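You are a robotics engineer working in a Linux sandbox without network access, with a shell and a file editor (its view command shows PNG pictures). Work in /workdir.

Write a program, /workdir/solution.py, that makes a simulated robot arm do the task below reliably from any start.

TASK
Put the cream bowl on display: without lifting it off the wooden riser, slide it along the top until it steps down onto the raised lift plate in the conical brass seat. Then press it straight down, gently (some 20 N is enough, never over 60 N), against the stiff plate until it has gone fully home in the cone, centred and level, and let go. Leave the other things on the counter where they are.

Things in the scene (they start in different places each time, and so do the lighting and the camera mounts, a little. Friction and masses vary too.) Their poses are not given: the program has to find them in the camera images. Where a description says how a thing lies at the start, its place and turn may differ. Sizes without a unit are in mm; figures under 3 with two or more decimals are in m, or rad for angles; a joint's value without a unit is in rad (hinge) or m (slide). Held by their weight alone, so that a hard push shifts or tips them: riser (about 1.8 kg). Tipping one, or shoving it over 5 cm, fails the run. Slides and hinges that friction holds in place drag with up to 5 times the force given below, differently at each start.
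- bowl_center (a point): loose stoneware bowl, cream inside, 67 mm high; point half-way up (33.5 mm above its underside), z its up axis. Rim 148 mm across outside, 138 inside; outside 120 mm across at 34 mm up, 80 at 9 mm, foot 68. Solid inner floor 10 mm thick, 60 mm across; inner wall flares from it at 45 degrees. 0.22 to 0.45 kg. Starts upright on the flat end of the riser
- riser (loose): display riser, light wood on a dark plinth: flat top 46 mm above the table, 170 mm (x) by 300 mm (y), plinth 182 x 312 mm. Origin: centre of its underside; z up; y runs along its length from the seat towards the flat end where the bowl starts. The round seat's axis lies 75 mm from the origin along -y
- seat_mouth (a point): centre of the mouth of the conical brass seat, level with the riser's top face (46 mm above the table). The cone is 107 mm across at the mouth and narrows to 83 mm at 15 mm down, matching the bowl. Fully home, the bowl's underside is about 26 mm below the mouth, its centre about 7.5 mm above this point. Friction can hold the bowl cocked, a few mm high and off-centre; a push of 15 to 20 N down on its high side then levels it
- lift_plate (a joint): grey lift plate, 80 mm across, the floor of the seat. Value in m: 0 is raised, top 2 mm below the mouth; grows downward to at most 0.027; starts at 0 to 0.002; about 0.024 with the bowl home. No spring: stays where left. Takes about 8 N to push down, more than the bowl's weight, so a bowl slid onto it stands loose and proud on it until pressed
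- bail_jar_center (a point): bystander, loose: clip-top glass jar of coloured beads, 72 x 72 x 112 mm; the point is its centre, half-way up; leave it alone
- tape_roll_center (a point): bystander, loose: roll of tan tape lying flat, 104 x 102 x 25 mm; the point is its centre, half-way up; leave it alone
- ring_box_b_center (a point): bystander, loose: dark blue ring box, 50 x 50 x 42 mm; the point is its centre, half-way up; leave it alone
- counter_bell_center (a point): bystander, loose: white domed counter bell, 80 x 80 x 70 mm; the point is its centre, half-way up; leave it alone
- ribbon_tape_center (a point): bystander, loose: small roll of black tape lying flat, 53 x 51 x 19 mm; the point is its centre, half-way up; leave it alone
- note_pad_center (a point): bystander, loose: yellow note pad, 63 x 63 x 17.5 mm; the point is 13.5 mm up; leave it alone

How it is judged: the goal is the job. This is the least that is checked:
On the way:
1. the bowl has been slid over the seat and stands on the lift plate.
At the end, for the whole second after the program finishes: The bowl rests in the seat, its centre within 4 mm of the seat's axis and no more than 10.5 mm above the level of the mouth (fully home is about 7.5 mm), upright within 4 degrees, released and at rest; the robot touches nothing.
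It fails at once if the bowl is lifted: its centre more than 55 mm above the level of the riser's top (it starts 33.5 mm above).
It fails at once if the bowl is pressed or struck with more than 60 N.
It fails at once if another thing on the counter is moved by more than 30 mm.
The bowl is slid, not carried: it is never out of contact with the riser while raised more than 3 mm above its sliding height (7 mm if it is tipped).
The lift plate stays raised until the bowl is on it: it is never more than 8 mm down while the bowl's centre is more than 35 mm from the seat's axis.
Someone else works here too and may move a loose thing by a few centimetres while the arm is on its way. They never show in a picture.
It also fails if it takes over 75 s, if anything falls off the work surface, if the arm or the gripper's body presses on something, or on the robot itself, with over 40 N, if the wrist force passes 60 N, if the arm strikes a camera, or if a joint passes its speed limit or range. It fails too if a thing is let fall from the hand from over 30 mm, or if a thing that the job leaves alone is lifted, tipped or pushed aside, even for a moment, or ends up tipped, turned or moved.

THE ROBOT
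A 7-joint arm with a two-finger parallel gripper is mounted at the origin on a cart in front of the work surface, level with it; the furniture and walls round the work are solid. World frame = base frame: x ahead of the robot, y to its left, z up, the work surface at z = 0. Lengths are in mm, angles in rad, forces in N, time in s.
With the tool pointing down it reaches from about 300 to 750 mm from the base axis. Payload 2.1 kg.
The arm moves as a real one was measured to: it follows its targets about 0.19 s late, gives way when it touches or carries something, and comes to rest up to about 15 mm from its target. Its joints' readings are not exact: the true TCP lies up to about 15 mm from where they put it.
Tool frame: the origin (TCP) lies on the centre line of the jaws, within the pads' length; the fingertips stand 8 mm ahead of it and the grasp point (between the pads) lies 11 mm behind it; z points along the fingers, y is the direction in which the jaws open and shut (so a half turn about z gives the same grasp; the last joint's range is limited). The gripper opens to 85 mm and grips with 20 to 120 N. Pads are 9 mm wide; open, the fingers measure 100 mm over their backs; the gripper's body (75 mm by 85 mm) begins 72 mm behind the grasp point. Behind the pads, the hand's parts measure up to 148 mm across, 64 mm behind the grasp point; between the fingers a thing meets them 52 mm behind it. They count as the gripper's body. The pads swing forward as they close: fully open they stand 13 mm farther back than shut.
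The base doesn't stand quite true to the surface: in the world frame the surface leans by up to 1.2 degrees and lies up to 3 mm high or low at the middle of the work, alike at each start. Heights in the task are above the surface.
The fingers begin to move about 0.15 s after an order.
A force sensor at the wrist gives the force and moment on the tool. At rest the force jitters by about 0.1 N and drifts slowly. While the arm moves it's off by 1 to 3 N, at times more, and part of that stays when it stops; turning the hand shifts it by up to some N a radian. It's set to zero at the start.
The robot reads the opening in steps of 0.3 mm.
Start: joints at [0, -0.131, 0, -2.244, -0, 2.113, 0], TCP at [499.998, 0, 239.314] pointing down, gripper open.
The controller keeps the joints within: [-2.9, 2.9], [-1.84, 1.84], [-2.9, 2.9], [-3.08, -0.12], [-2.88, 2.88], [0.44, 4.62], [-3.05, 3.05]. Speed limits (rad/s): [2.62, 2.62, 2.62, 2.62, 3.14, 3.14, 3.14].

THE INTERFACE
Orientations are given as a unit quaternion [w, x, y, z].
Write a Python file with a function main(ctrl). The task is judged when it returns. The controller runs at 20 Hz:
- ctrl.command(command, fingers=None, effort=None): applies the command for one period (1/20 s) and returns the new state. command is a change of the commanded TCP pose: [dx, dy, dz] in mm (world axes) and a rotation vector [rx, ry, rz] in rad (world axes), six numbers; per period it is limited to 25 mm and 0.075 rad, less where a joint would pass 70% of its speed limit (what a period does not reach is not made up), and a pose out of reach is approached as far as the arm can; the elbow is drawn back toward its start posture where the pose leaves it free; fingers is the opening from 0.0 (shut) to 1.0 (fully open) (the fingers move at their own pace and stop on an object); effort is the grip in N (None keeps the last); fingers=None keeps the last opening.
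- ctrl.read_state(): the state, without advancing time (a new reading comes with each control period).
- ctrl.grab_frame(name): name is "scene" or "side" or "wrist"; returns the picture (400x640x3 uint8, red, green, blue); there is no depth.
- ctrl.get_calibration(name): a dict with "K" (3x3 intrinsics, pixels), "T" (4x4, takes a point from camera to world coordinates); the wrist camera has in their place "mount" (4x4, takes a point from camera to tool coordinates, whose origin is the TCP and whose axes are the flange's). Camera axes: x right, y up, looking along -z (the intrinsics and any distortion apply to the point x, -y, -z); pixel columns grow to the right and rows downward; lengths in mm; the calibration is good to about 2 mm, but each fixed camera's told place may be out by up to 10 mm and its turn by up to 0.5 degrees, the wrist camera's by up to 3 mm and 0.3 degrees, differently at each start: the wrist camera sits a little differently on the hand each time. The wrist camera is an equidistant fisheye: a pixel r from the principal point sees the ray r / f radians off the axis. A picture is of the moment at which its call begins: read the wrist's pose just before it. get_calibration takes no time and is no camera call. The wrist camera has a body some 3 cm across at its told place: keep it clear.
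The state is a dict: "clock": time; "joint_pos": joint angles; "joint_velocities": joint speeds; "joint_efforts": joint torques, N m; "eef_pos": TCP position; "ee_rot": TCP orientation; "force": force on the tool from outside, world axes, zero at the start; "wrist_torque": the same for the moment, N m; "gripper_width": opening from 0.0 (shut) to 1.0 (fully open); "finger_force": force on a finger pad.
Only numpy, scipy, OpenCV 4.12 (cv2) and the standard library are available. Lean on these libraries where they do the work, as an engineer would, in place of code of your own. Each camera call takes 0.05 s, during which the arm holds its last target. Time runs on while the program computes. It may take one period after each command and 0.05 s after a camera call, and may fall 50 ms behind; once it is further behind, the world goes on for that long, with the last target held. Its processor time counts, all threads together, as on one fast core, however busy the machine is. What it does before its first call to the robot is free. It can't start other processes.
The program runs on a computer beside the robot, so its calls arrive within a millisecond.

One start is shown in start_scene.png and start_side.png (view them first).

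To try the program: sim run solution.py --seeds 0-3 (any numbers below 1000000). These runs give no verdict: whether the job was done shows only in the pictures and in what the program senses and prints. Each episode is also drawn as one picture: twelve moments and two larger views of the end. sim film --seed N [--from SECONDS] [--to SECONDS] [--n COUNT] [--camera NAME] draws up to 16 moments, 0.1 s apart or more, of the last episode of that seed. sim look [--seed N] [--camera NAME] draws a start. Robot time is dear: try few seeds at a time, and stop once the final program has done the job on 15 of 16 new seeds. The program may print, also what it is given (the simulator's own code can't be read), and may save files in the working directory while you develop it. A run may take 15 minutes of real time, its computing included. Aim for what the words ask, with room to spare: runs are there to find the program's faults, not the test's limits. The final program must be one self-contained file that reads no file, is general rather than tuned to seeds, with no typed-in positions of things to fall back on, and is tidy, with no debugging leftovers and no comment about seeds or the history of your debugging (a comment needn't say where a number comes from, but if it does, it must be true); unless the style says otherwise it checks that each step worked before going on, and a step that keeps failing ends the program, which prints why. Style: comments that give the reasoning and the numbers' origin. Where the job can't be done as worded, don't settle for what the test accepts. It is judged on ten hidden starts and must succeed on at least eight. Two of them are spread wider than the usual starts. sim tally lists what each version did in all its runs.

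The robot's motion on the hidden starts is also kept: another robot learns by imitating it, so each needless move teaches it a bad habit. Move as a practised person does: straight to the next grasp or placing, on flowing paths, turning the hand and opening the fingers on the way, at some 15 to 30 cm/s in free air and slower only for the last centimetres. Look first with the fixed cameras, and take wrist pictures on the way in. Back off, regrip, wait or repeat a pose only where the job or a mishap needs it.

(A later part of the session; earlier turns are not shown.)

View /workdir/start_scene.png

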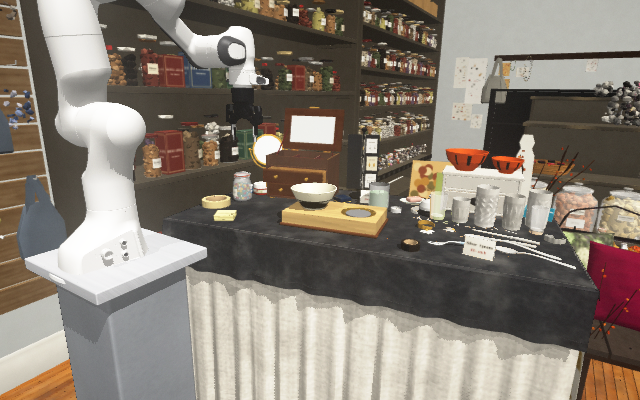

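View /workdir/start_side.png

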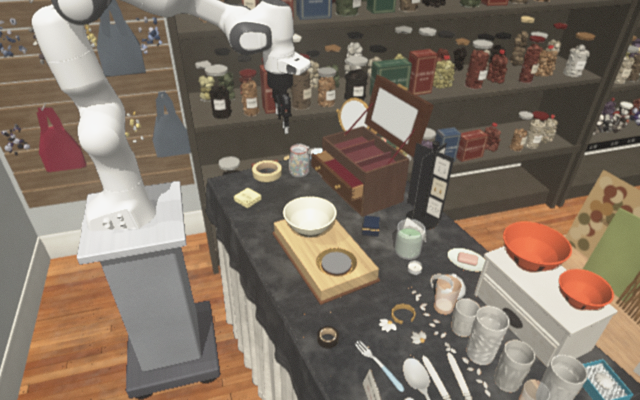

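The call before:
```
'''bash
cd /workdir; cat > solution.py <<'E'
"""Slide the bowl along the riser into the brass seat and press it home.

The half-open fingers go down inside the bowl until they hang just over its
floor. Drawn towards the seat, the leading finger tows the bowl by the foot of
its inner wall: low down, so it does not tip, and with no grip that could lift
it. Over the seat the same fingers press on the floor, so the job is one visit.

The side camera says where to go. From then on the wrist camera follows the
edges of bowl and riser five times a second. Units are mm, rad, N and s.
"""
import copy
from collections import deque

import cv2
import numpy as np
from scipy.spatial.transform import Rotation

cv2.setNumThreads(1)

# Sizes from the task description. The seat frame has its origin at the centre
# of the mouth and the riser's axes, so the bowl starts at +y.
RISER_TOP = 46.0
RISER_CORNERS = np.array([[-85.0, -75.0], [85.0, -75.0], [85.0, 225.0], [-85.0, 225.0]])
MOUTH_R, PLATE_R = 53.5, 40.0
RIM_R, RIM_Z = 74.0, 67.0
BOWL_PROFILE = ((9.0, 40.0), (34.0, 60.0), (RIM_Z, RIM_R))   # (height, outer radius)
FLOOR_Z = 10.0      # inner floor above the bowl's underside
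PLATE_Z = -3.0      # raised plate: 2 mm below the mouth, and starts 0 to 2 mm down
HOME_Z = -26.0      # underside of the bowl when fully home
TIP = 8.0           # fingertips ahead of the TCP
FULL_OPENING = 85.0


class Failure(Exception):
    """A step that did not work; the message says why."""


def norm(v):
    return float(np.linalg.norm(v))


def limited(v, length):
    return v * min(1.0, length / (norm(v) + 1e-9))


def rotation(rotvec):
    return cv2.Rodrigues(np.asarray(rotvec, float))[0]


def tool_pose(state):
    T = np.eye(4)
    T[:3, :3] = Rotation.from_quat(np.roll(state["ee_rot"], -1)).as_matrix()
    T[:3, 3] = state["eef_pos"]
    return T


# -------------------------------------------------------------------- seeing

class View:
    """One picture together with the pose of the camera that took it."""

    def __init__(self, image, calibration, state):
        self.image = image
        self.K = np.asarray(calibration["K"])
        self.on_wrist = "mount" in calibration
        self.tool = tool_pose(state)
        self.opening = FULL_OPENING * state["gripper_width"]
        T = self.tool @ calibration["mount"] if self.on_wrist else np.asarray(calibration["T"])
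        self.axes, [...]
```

```text
seed 2: ran (9.75 s)
  peaks (forces smoothed over 0.04 s; joint_speed as a share of its limit): {'wrist_N': 18.44, 'joint_speed': 0.17}
  printed:
    watch 0.25 0.98 seat [ 514.7 -402.2   51.7] bowl [ -6.6 124.3   0. ] [-0.  0.] foot [ -6.6 124.4] hand [-43.8 273.  189.7] F [0.  0.6 0.6]
    watch 0.45 0.98 seat [ 514.6 -401.9   51.6] bowl [ -6.8 123.    0. ] [0. 0.] foot [ -6.8 123. ] hand [-43.2 263.2 186.5] F [ 0.4  1.1 -0.7]
    watch 0.65 0.96 seat [ 514.5 -401.9   51.4] bowl [ -6.9 122.1   0. ] [0.1 0. ] foot [ -6.8 122. ] hand [-37.5 226.3 176.7] F [-0.8  1.9  0.5]
    watch 0.85 0.81 seat [ 514.4 -401.3   51.2] bowl [ -7.  121.6   0. ] [0.1 0. ] foot [ -7.  121.5] hand [-33.3 176.5 162.7] F [-0.1  0.   0.2]
    watch 1.05 0.93 seat [ 514.1 -401.1   51.2] bowl [ -7.  121.8  -0. ] [ 0.1 -0. ] foot [ -7.1 121.7] hand [-25.4 132.3 148.4] F [0.1 0.  0.6]
    watch 1.25 0.94 seat [ 514.4 -406.8   48. ] bowl [ -5.6 128.5   0.2] [-0.4 -0. ] foot [ -5.7 129. ] hand [-13.3  92.1 127.5] F [-0.1  0.1 -0.5]
    watch 1.45 0.98 seat [ 514.5 -406.4   47.5] bowl [ -5.8 128.5   0.2] [-0.4 -0.1] foot [ -5.8 129. ] hand [ -7.3  47.2 106.7] F [ 0.4  0.1 -0.9]
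    watch 1.65 0.94 seat [ 514.5 -405.7   46.8] bowl [ -5.7 128.6   0.2] [-0.3 -0.1] foot [ -5.8 129. ] hand [-4.6 12.9 83.8] F [-0.3 -0.9  0.4]
    watch 1.85 0.95 seat [ 515.1 -404.9   46.6] bowl [ -5.8 128.8   0.2] [-0.3 -0.1] foot [ -5.9 129.1] hand [-4.4  0.5 53.7] F [ 0.1 -0.3 -0.7]
    watch 2.05 0.95 seat [ 515.4 -404.5   46.7] bowl [ -5.8 128.8   0.2] [-0.3 -0.1] foot [ -6.  129.1] hand [-1.2  3.2 29.6] F [ 0.4 -0.1 -0.5]
    slide 2.25 0.96 seat [ 515.6 -404.4   47. ] bowl [ -5.9 128.8   0.3] [-0.2 -0.1] foot [ -6. 129.] hand [ 0.1  2.8 21.3] F [-0.5  0.  -0.2]
    slide 2.45 0.96 seat [ 515.5 -404.4   47.1] bowl [ -5.8 128.6   0.3] [-0.2 -0.1] foot [ -6.  128.9] hand [ 1.6 -3.4 23.2] F [-0.1  0.1  0.1]
    slide 2.65 0.94 seat [ 515.4 -404.3   47. ] bowl [ -5.5 125.5   0.3] [-0.2 -0.1] foot [ -5.7 125.8] hand [ 2.2 -7.8 23.6] F [0.  2.1 1.8]
    slide 2.85 0.91 seat [ 515.3 -404.6   46.9] bowl [ -4.3 116.8   0.3] [-0.2 -0.1] foot [ -4.5 117. ] hand [ 1.9 -7.9 23.6] F [-0.4  2.8  2.6]
    slide 3.05 0.93 seat [ 515.1 -404.8   46.9] bowl [-2.5 98.4  0.3] [-0.2 -0.1] foot [-2.7 98.7] hand [ 0.3 -7.8 23.3] F [0.2 1.2 3.4]
    slide 3.25 0.96 seat [ 515.  -404.9   46.7] bowl [-0.9 77.7  0.3] [-0.2 -0.1] foot [-1.1 78. ] hand [-2.2 -7.6 23. ] F [-0.2  1.5  2.7]
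    slide 3.45 0.99 seat [ 514.9 -404.9   46.7] bowl [-1.1 61.1  0.1] [ 3.1 -0.3] foot [-1.5 57.7] hand [-2.6 -8.3 21.3] F [-0.1  1.5  0.9]
    slide 3.65 1.00 seat [ 514.9 -405.1   46.7] bowl [-1.6 44.4 -0.6] [ 3.8 -0.8] foot [-2.3 41. ] hand [-2.2 -8.7 20.9] F [0.2 0.3 0.2]
    slide 3.85 1.00 seat [ 514.7 -405.2   46.6] bowl [-2.4 27.4 -1.4] [ 2.1 -0.7] foot [-3.3 25. ] hand [-1.4 -9.2 22.5] F [-0.5  0.7  1. ]
    slide 4.05 0.98 seat [ 514.7 -405.2   46.4] bowl [-2.5 14.2 -2.8] [-0.6 -0.4] foot [-2.9 14.9] hand [-0.1 -8.9 24.6] F [ 0.5  0.5 -0.1]
    slide 4.25 1.00 seat [ 514.6 -405.1   46.3] bowl [-2.8  9.1 -3.1] [-0.7  0.8] foot [-1.9 10. ] hand [ 3.1 -8.9 25.1] F [-0.3  1.2  0.7]
    slide 4.45 0.98 seat [ 514.6 -405.2   46.3] bowl [-2.7  5.6 -3.1] [-0.8  1.5] foot [-0.9  6.6] hand [ 5.6 -8.6 25.1] F [-0.   1.6  0.9]
    slide 4.65 1.00 seat [ 514.5 -405.2   46.2] bowl [-2.4  2.7 -3.2] [-0.7  1.8] foot [-0.3  3.6] hand [ 6.  -8.6 25.3] F [0.2 1.1 1.3]
    slide 4.85 1.00 seat [ 514.4 -405.2   46.2] bowl [-2.4  1.3 -3.3] [-0.5  1.9] foot [-0.2  2. ] hand [ 5.5 -8.9 25.4] F [0.5 1.3 0.9]
    press 5.05 0.98 seat [ 514.5 -405.2   46.1] bowl [-2.3  0.6 -3.3] [-0.4  1.8] foot [-0.2  1.1] hand [ 4.6 -9.1 25.4] F [-0.1 -0.1 -0.1]
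    press 5.25 0.98 seat [ 514.5 -405.2   46. ] bowl [-2.1  0.5 -3.3] [-0.5  1.6] foot [-0.3  1.1] hand [ 3.7 -8.7 24.6] F [0.1 0.1 0.6]
    press 5.45 0.98 seat [ 514.6 -405.1   45.9] bowl [-2.2  0.4 -3.3] [-0.8  1.7] foot [-0.2  1.3] hand [ 5.  -6.  19.2] F [-2.3  0.9  7.4]
    press 5.65 1.00 seat [ 514.5 -405.    45.8] bowl [-2.3  0.4 -3.7] [-0.5  1.9] foot [-0.  1.] hand [ 5.4 -5.9 17.7] F [-1.6  1.   7.8]
    press 5.85 1.00 seat [ 514.5 -404.9   45.7] bowl [-2.   0.3 -3.8] [-0.5  1.7] foot [-0.1  1. ] hand [ 5.  -5.8 17.5] F [-0.4 -0.2  8.5]
    press 6.05 1.00 seat [ 514.4 -404.9   45.5] bowl [-1.8  0.4 -6.7] [-0.6  1.4] foot [-0.2  1. ] hand [ 4.7 -5.7 17.3] F [-0.2 -0.1  9.2]
    press 6.25 1.00 seat [ 514.5 -404.8   45.4] bowl [ -1.7   0.4 -12.8] [-0.6  1.3] foot [-0.1  1.1] hand [ 4.5 -5.7 17.2] F [ 0.5 -0.8  8.9]
    press 6.45 0.98 seat [ 514.6 -404.8   45.3] bowl [ -1.6   0.4 -20. ] [-0.7  1.2] foot [-0.2  1.3] hand [ 4.5 -5.7 17.2] F [ 0.9 -0.2  9.2]
    press 6.65 1.00 seat [ 514.7 -404.7   45.3] bowl [ -1.5  -0.2 -25.7] [-0.5  1.5] foot [0.3 0.4] hand [ 4.5 -5.8 17.2] F [-0.3 -0.  12.6]
    press 6.85 0.98 seat [ 514.6 -404.7   45.2] bowl [ -1.5  -0.3 -25.9] [-0.5  1.6] foot [0.4 0.3] hand [ 4.6 -5.7 17.2] F [-0.1 -0.1 15.2]
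    press 7.05 0.98 seat [ 514.6 -404.6   45.1] bowl [ -1.5  -0.2 -26. ] [-0.4  1.7] foot [0.5 0.2] hand [ 4.6 -5.8 17.2] F [-0.2 -0.1 16.9]
    press 7.25 0.98 seat [ 514.6 -404.6   45. ] bowl [ -1.5  -0.2 -26. ] [-0.4  1.7] foot [0.5 0.3] hand [ 4.6 -5.8 17.2] F [-0.4 -0.  18.1]
    let_go 7.45 0.98 seat [ 514.5 -404.7   44.9] bowl [ -1.6  -0.3 -25.9] [-0.5  1.8] foot [0.5 0.3] hand [ 4.7 -5.7 17.2] F [ 1.4  0.3 14.5]
    let_go 7.65 0.98 seat [ 514.6 -405.    45.1] bowl [ -1.7  -0.4 -25.8] [-0.8  1.9] foot [0.5 0.5] hand [ 4.7 -5.5 17.6] F [2.4 0.1 3.9]
    let_go 7.85 1.00 seat [ 515.  -405.1   45.3] bowl [ -1.7  -0.5 -25.7] [-0.9  1.9] foot [0.5 0.5] hand [ 4.2 -5.8 18. ] F [-0.4 -0.6 -1.3]
    let_go 8.05 1.00 seat [ 514.8 -405.4   45.9] bowl [ -1.8  -0.6 -25.5] [-1.  2.] foot [0.5 0.6] hand [ 2.7 -5.5 31.3] F [-0.2  0.4 -1. ]
    let_go 8.25 0.98 seat [ 514.1 -406.    46.2] bowl [ -1.8  -0.7 -25.2] [-0.9  2. ] foot [0.5 0.4] hand [ 2.6 -4.3 74.8] F [ 0.2  0.4 -0. ]
    let_go 8.45 0.97 seat [ 513.2 -406.7   45.7] bowl [ -0.8  -0.4 -25.1] [-0.8  1.1] foot [0.5 0.4] hand [  2.3  -3.3 119.3] F [ 0.8 -1.   1.1]
    Done: the bowl is home, 0.2 mm off the axis, 0.9 mm above home, tilted 1.4 degrees
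    tag 249026
seed 4: ran (9.95 s)
  peaks (forces smoothed over 0.04 s; joint_speed as a share of its limit): {'wrist_N': 18.37, 'joint_speed': 0.16}
  printed:
    watch 0.25 0.97 seat [ 479.  -416.4   49.8] bowl [  1.5 142.8   0. ] [ 0.  -0.1] foot [  1.4 142.8] hand [-13.9 274.3 186.5] F [-0.   0.7  0.6]
    watch 0.45 0.95 seat [ 478.9 -416.2   49.8] bowl [  1.5 142.4   0. ] [ 0.1 -0.2] foot [  1.3 142.3] hand [-14.2 263.4 183.4] F [-0.4  2.7  0.6]
    watch 0.65 0.98 seat [ 478.7 -415.7   49.4] bowl [  1.4 142.3   0. ] [ 0.1 -0.2] foot [  1.2 142.2] hand [-10.4 225.3 173.3] F [0.1 0.5 0.6]
    watch 0.85 1.00 seat [ 478.3 -415.4   48.7] bowl [  1.5 142.4   0. ] [ 0.1 -0.2] foot [  1.3 142.2] hand [ -8.  174.9 158.5] F [0.1 1.4 0. ]
    watch 1.05 1.00 seat [ 478.1 -415.4   47.9] bowl [  1.7 142.3  -0. ] [ 0.2 -0.1] foot [  1.5 142.1] hand [ -7.9 129.5 141.3] F [0.2 2.  0.6]
    watch 1.25 0.98 seat [ 477.7 -415.5   47.1] bowl [  1.9 142.2  -0.1] [ 0.1 -0.1] foot [  1.8 142.1] hand [ -6.8  88.  124.5] F [ 0.3  1.1 -0.1]
    watch 1.45 0.97 seat [ 477.4 -416.    46. ] bowl [  2.2 142.8  -0. ] [ 0.1 -0.2] foot [  2.  142.7] hand [ -2.2  44.7 107.5] F [ 1.7 -0.1  0. ]
    watch 1.65 0.96 seat [ 477.4 -415.5   45.4] bowl [  2.2 142.9   0. ] [ 0.1 -0.2] foot [  2.  142.8] hand [-2.  10.9 82.5] F [-1.1 -1.3  0.8]
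    watch 1.85 0.91 seat [ 477.8 -415.1   45.3] bowl [  2.1 142.9   0. ] [ 0.1 -0.2] foot [  1.8 142.8] hand [-2.3  0.8 50.6] F [ 0.5  0.5 -0.5]
    watch 2.05 0.98 seat [ 478.2 -414.7   45.3] bowl [  1.9 142.8   0. ] [ 0.1 -0.2] foot [  1.7 142.6] hand [ 0.7  3.2 28.4] F [ 0.2  0.9 -0.2]
    slide 2.25 0.98 seat [ 478.2 -414.5   45.2] bowl [  1.9 142.7   0.1] [ 0.1 -0.2] foot [  1.6 142.5] hand [ 1.3  2.4 22.2] F [-0.1  0.3  0.1]
    slide 2.45 0.90 seat [ 478.2 -414.3   45.2] bowl [  1.9 142.6   0.1] [ 0.1 -0.2] foot [  1.6 142.4] hand [ 0.1 -2.8 22.8] F [0.  0.3 0.4]
    slide 2.65 0.95 seat [ 478.1 -414.4   45.1] bowl [  2.1 138.    0.1] [ 0.1 -0.2] foot [  1.9 137.8] hand [-0.1 -4.9 22.9] F [-0.2  2.1  2. ]
    slide 2.85 0.95 seat [ 477.9 -414.4   45. ] bowl [  2.7 127.9   0.1] [ 0.1 -0.2] foot [  2.5 127.7] hand [ 0.6 -4.9 22.9] F [0.4 2.7 1.6]
    slide 3.05 0.95 seat [ 477.8 -414.4   45. ] bowl [  3.1 108.8   0.1] [ 0.1 -0.2] foot [  2.9 108.6] hand [-0.2 -4.9 22.6] F [0.  1.9 1.1]
    slide 3.25 0.97 seat [ 477.6 -414.4   44.9] bowl [ 3.3 88.5  0.1] [ 0.1 -0.2] foot [ 3.  88.3] hand [-2.  -4.9 22.3] F [0.5 2.5 2. ]
    slide 3.45 0.99 seat [ 477.3 -414.4   44.9] bowl [ 2.8 71.4 -0.3] [ 0.1 -0.4] foot [ 2.4 71.4] hand [-2.4 -4.7 22.3] F [1.5 1.6 1.7]
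    slide 3.65 1.00 seat [ 477.2 -414.4   44.9] bowl [ 1.5 54.6 -0.5] [ 2.2 -0.1] foot [ 1.3 52.1] hand [-2.3 -5.  21.2] F [-0.3  2.  -1.2]
    slide 3.85 1.00 seat [ 477.  -414.5   44.8] bowl [ 1.7 37.8 -1.7] [ 4.6 -1. ] foot [ 0.9 34.4] hand [-4.3 -7.8 21. ] F [-0.4  0.9  0.5]
    slide 4.05 1.00 seat [ 476.7 -414.7   44.7] bowl [ 1.6 23.7 -2.7] [ 3.  -0.9] foot [ 0.6 20.3] hand [-3.8 -9.7 23.6] F [-0.2  0.9 -0.6]
    slide 4.25 0.98 seat [ 476.6 -414.8   44.5] bowl [ 1.2 14.4 -4.7] [-0.  -0.1] foot [ 1.1 14.4] hand [-2.4 -9.4 26.4] F [-0.1  1.5  0.8]
    slide 4.45 0.95 seat [ 476.5 -415.    44.4] bowl [ 0.8 10.6 -5. ] [-0.   0.3] foot [ 1.2 10.6] hand [-0.7 -9.5 26.6] F [-0.   1.8  1.9]
    slide 4.65 0.98 seat [ 476.4 -415.    44.3] bowl [ 0.9  6.8 -5. ] [0.3 0.3] foot [1.3 6.4] hand [-0.3 -9.7 26.5] F [0.5 2.2 2.3]
    slide 4.85 1.00 seat [ 476.4 -415.1   44.2] bowl [ 1.2  3.3 -4.9] [0.1 0.3] foot [1.5 3.1] hand [-0.9 -9.6 26.5] F [0.5 2.  2.8]
    slide 5.05 1.00 seat [ 476.4 -415.1   44.1] bowl [ 1.1  2.  -4.8] [-0.4  0.4] foot [1.6 2.4] hand [-1.2 -9.2 26.5] F [0.6 2.  2. ]
    slide 5.25 0.98 seat [ 476.4 -415.2   44. ] bowl [ 1.   1.3 -4.7] [-0.4  0.6] foot [1.6 1.8] hand [-1.6 -9.2 26.4] F [0.8 1.8 1.6]
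    press 5.45 0.98 seat [ 476.3 -415.3   43.9] bowl [ 1.1  0.5 -4.6] [-0.2  0.3] foot [1.5 0.7] hand [-2.7 -9.3 26.4] F [-0.2  0.1 -0.3]
    press 5.65 0.97 seat [ 476.4 -415.2   43.9] bowl [ 1.1  0.5 -4.5] [-0.3  0.4] foot [1.5 0.8] hand [-3.6 -8.7 23.8] F [0.  0.6 1.4]
    press 5.85 1.00 seat [ 476.5 -415.1   43.7] bowl [ 1.1  0.5 -4.4] [-0.4  0.4] foot [1.5 0.9] hand [-1.6 -6.2 20.2] F [-1.4  0.6  3.5]
    press 6.05 1.00 seat [ 476.4 -415.1   43.6] bowl [ 1.   0.3 -4.6] [-0.7  0.5] foot [1.5 1.1] hand [-1.  -5.7 19.3] F [-1.1  0.8  8.1]
    press 6.25 0.97 seat [ 476.4 -415.    43.5] bowl [ 1.   0.4 -5.4] [-0.4  0.5] foot [1.5 0.9] hand [-1.  -5.8 19.3] F [-0.7  0.3  8.9]
    press 6.45 0.97 seat [ 476.4 -415.    43.4] bowl [  1.1   0.6 -10. ] [-0.3  0.3] foot [1.4 1. ] hand [-1.1 -5.9 19.3] F [-0.1 -0.1  8.6]
    press 6.65 1.00 seat [ 476.5 -414.8   43.2] bowl [  1.1   0.6 -16.9] [-0.4  0.4] foot [1.5 1. ] hand [-1.1 -5.9 19.2] F [0.1 0.1 9.1]
    press 6.85 0.97 seat [ 476.5 -414.8   43.1] bowl [  1.3   0.5 -24.1] [-0.6  0.1] foot [1.4 1.2] hand [-1.4 -5.7 19.2] F [-1.5  0.5 14.1]
    press 7.05 1.00 seat [ 476.6 -414.7   43. ] bowl [  1.2  -0.1 -25.5] [-0.5 -0.5] foot [0.6 0.5] hand [-1.7 -5.7 19. ] F [-1.1  0.9 14.5]
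    press 7.25 0.97 seat [ 476.5 -414.7   42.9] bowl [  1.1  -0.2 -25.8] [-0.6 -0.7] foot [0.3 0.5] hand [-1.7 -5.7 19. ] F [-1.1  0.9 16.4]
    press 7.45 0.95 seat [ 476.5 -414.7   42.9] bowl [  1.   -0.3 -25.8] [-0.7 -0.6] foot [0.3 0.5] hand [-1.7 -5.6 18.9] F [-1.2  0.8 17.8]
    let_go 7.65 0.97 seat [ 476.5 -414.6   42.9] bowl [  1.   -0.4 -25.9] [-0.8 -0.6] foot [0.3 0.5] hand [-1.7 -5.5 18.9] F [-0.1  1.3 16.2]
    let_go 7.85 0.97 seat [ 476.5 -414.9   43. ] bowl [  1.   -0.5 -25.7] [-0.8 -0.7] foot [0.2 0.4] hand [-2.  -5.6 19.1] F [2.4 0.6 4.6]
    let_go 8.05 0.95 seat [ 476.8 -415.1   43.2] bowl [  0.7  -0.5 -25.5] [-0.9 -0.3] foot [0.3 0.5] hand [-2.  -5.6 19.4] F [ 0.2  0.2 -1.1]
    let_go 8.25 1.00 seat [ 476.7 -415.4   43.2] bowl [  0.4  -0.5 -25.7] [-0.9 -0. ] foot [0.3 0.5] hand [-1.4 -5.8 32.8] F [ 0.6  0.4 -0.9]
    let_go 8.45 0.98 seat [ 476.  -416.1   43.1] bowl [ -0.   -0.4 -25.8] [-0.7  0.3] foot [0.3 0.5] hand [-1.8 -4.3 76.3] F [-1.5  0.4  0.7]
    let_go 8.65 0.98 seat [ 475.3 -416.8   43.1] bowl [  0.5  -0.5 -25.8] [-0.8 -0.1] foot [0.3 0.5] hand [ -1.8  -3.8 121. ] F [ 0.2 -0.1  1.1]
    Done: the bowl is home, 0.4 mm off the axis, 0.2 mm above home, tilted 0.8 degrees
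    tag 231674
seed 5: ran (9.83 s, 0.08 s of it while the program computed)
  peaks (forces smoothed over 0.04 s; joint_speed as a share of its limit): {'wrist_N': 18.33, 'joint_speed': 0.2}
  printed:
    watch 0.25 0.90 seat [ 496.5 -383.2   50.7] bowl [-10.3 140.8  -0. ] [ 0.  -0.1] foot [-10.4 140.8] hand [  9.3 242.4 186.6] F [-0.1 -0.1  0.5]
    watch 0.45 0.87 seat [ 496.4 -383.2   50.8] bowl [-10.5 141.1  -0.1] [ 0.1 -0.1] foot [-10.6 141. ] hand [  8.7 233.9 179.1] F [-0.6  2.   0.7]
    watch 0.65 0.95 seat [ 496.5 -382.8   50.3] bowl [-10.7 141.2  -0.1] [ 0.1 -0.1] foot [-10.8 141.1] hand [  8.6 196.4 163.3] F [0.3 1.5 0.1]
    watch 0.85 0.97 seat [ 496.4 -382.9   49.3] bowl [-10.6 141.   -0.1] [ 0.1 -0.1] foot [-10.7 141. ] hand [  5.9 146.2 147.5] F [ 0.9  0.1 -0.7]
    watch 1.05 0.92 seat [ 496.3 -382.8   48.5] bowl [-10.6 141.1  -0.1] [ 0.  -0.1] foot [-10.7 141.1] hand [  2.3 101.2 130.9] F [-1.8  0.8  0.5]
    watch 1.25 0.92 seat [ 496.4 -383.6   47.3] bowl [-10.6 141.9  -0.1] [-0.1 -0. ] foot [-10.6 141.9] hand [ -0.6  61.  113.1] F [-1.2  0.3  1.1]
    watch 1.45 0.82 seat [ 496.4 -383.3   46.8] bowl [-10.5 141.9  -0.1] [-0.  0.] foot [-10.5 141.9] hand [-1.1 23.  93. ] F [ 0.8 -1.3  0.4]
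    watch 1.65 0.80 seat [ 496.9 -382.8   46.5] bowl [-10.4 141.9  -0. ] [0. 0.] foot [-10.4 141.9] hand [-3.1  3.  62.7] F [ 0.1  0.5 -0.4]
    watch 1.85 0.91 seat [ 497.3 -382.3   46.5] bowl [-10.7 141.9  -0. ] [ 0. -0.] foot [-10.7 141.9] hand [-1.6  0.7 35. ] F [ 0.6 -0.3 -1.2]
    watch 2.05 0.90 seat [ 497.5 -382.1   46.5] bowl [-10.7 141.8   0. ] [ 0.1 -0. ] foot [-10.8 141.7] hand [ 0.7  3.3 22.7] F [ 0.3  0.2 -0.2]
    slide 2.25 0.86 seat [ 497.5 -381.9   46.4] bowl [-10.7 141.6   0. ] [ 0.1 -0. ] foot [-10.8 141.6] hand [ 0.7  0.7 22.4] F [-0.6  0.3  0.1]
    slide 2.45 0.90 seat [ 497.5 -381.8   46.4] bowl [-10.7 141.5   0.1] [ 0.1 -0. ] foot [-10.8 141.4] hand [ 1.6 -7.3 23.7] F [-0.6  1.4  2.2]
    slide 2.65 0.95 seat [ 497.3 -381.9   46.4] bowl [-10.8 135.    0.1] [ 0.1 -0. ] foot [-10.9 134.9] hand [ 3.  -7.3 23.6] F [-0.3  2.7  3. ]
    slide 2.85 0.95 seat [ 497.2 -381.8   46.3] bowl [-10.4 120.9   0.1] [ 0.1 -0. ] foot [-10.4 120.8] hand [ 4.1 -7.3 23.4] F [-0.   2.5  2.6]
    slide 3.05 0.88 seat [ 497.1 -382.    46.3] bowl [-9.5 99.3  0.1] [ 0.1 -0. ] foot [-9.6 99.2] hand [ 3.6 -7.1 23.1] F [-0.1  1.8  2.4]
    slide 3.25 0.95 seat [ 496.9 -382.1   46.2] bowl [-8.7 80.4  0. ] [ 0.1 -0. ] foot [-8.7 80.3] hand [ 4.  -7.1 22.9] F [-0.4  2.2  3.9]
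    slide 3.45 0.94 seat [ 496.8 -382.3   46.4] bowl [-7.8 64.7 -0.3] [1.  0.2] foot [-7.7 63.6] hand [ 5.4 -7.  22.5] F [-1.   1.3  1.7]
    slide 3.65 0.91 seat [ 496.7 -382.4   46.3] bowl [-6.7 47.5 -1.2] [3.7 0.8] foot [-5.9 44. ] hand [ 5.6 -8.  21.3] F [-0.5  2.7  1.2]
    slide 3.85 1.00 seat [ 496.6 -382.6   46.1] bowl [-5.3 29.  -2. ] [2.  1.2] foot [-3.8 26.7] hand [ 6.  -8.2 22.9] F [ 0.   0.1 -0.8]
    slide 4.05 1.00 seat [ 496.5 -382.7   46. ] bowl [-4.2 15.2 -3.2] [-0.2  1.1] foot [-2.9 15.5] hand [ 6.1 -7.3 24.4] F [0.3 0.6 0.5]
    slide 4.25 0.98 seat [ 496.5 -382.8   46. ] bowl [-3.7  9.4 -3.4] [-0.3  1.2] foot [-2.3  9.7] hand [ 6.9 -7.6 24.6] F [-0.1  1.8  1.1]
    slide 4.45 1.00 seat [ 496.4 -382.8   45.9] bowl [-3.3  5.5 -3.5] [-0.2  1.4] foot [-1.7  5.8] hand [ 7.4 -7.6 24.7] F [-0.   2.1  1.7]
    slide 4.65 1.00 seat [ 496.4 -382.8   45.8] bowl [-3.1  2.7 -3.6] [-0.   1.5] foot [-1.3  2.8] hand [ 7.3 -7.7 24.7] F [0.  1.8 1.7]
    slide 4.85 1.00 seat [ 496.3 -382.8   45.8] bowl [-2.9  1.7 -3.6] [0.1 1.5] foot [-1.2  1.5] hand [ 7.2 -7.9 24.7] F [-0.2  1.8  2. ]
    press 5.05 1.00 seat [ 496.4 -382.8   45.8] bowl [-2.9  1.7 -3.7] [0.2 1.5] foot [-1.2  1.5] hand [ 7.3 -7.9 24.7] F [ 0.1 -0.1 -0.2]
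    press 5.25 1.00 seat [ 496.4 -382.7   45.8] bowl [-3.   1.8 -3.6] [0.2 1.5] foot [-1.2  1.6] hand [ 6.4 -7.7 23.3] F [-0.2  0.1  0.6]
    press 5.45 1.00 seat [ 496.4 -382.6   45.7] bowl [-3.1  1.7 -4.5] [0.3 1.7] foot [-1.1  1.3] hand [ 6.8 -8.  20.3] F [-1.7  0.7  6. ]
    press 5.65 1.00 seat [ 496.4 -382.5   45.7] bowl [-3.1  1.8 -4.6] [0.4 1.6] foot [-1.2  1.3] hand [ 6.6 -7.9 20.2] F [-1.  -0.   7.2]
    press 5.85 1.00 seat [ 496.4 -382.4   45.6] bowl [-2.9  1.7 -7.4] [0.4 1.5] foot [-1.2  1.2] hand [ 6.4 -7.9 20.1] F [ 0.1 -0.6  8.8]
    press 6.05 0.95 seat [ 496.5 -382.3   45.6] bowl [ -2.8   1.8 -13.6] [0.4 1.3] foot [-1.2  1.3] hand [ 6.2 -7.7 19.9] F [ 0.3 -0.2  7.9]
    press 6.25 1.00 seat [ 496.6 -382.2   45.6] bowl [ -2.8   1.8 -20.4] [0.4 1.3] foot [-1.2  1.3] hand [ 6.2 -7.1 19.1] F [-0.1  0.2  7.8]
    press 6.45 1.00 seat [ 496.6 -382.1   45.5] bowl [ -2.3   1.2 -25.5] [1.  1.8] foot [-0.2  0.1] hand [ 6.4 -7.2 18.8] F [-0.3  0.  11. ]
    press 6.65 0.95 seat [ 496.7 -381.9   45.4] bowl [ -1.7   0.4 -27. ] [1.  1.9] foot [ 0.4 -0.8] hand [ 6.4 -7.1 18.9] F [ 0.3  0.  16. ]
    press 6.85 0.98 seat [ 496.6 -381.9   45.3] bowl [ -1.6   0.  -27.3] [0.9 1.8] foot [ 0.5 -1. ] hand [ 6.4 -7.1 18.8] F [-0.1  0.  16.6]
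    press 7.05 0.98 seat [ 496.6 -381.8   45.3] bowl [ -1.5   0.  -27.3] [0.9 1.7] foot [ 0.5 -1. ] hand [ 6.3 -7.1 18.7] F [-0.3 -0.3 17.6]
    let_go 7.25 0.98 seat [ 496.5 -381.8   45.2] bowl [ -1.5   0.1 -27.3] [1.  1.7] foot [ 0.5 -1.1] hand [ 6.3 -7.2 18.7] F [ 0.7  0.1 18.4]
    let_go 7.45 0.95 seat [ 496.6 -382.    45.3] bowl [ -1.4  -0.1 -27.2] [0.8 1.6] foot [ 0.5 -1. ] hand [ 6.2 -7.1 18.9] F [ 2.7 -0.2  7.2]
    let_go 7.65 0.98 seat [ 496.9 -382.3   45.5] bowl [ -1.4  -0.1 -26.9] [0.7 1.6] foot [ 0.5 -0.9] hand [ 5.8 -7.  19.1] F [ 0.3 -0.1 -0.5]
    let_go 7.85 0.98 seat [ 496.8 -382.5   45.6] bowl [ -1.4  -0.  -26.8] [0.7 1.6] foot [ 0.5 -0.9] hand [ 2.5 -5.5 26.1] F [-0.1 -0.7 -2.3]
    let_go 8.05 1.00 seat [ 496.2 -383.3   45.4] bowl [ -1.1   0.1 -26.5] [0.7 1.5] foot [ 0.7 -0.7] hand [ 3.7 -6.1 63.6] F [ 1.8  0.6 -0.8]
    let_go 8.25 1.00 seat [ 495.3 -384.3   45.1] bowl [ -0.2   0.5 -25.9] [0.8 0.8] foot [ 0.7 -0.4] hand [  5.3  -6.1 111.6] F [0.6 1.  1.2]
    let_go 8.45 1.00 seat [ 494.9 -384.6   45.1] bowl [ -0.1   0.2 -25.9] [0.4 0.7] foot [ 0.7 -0.3] hand [  4.1  -3.8 133. ] F [ 0.4 -0.1  0.1]
    Done: the bowl is home, 0.3 mm off the axis, 0.1 mm above home, tilted 0.8 degrees
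    tag 251593
seed 2 drawn, picture: /workdir/pics/film_21_2.png
seed 4 drawn, picture: /workdir/pics/film_21_4.png
seed 5 drawn, picture: /workdir/pics/film_21_5.png
3 run
```

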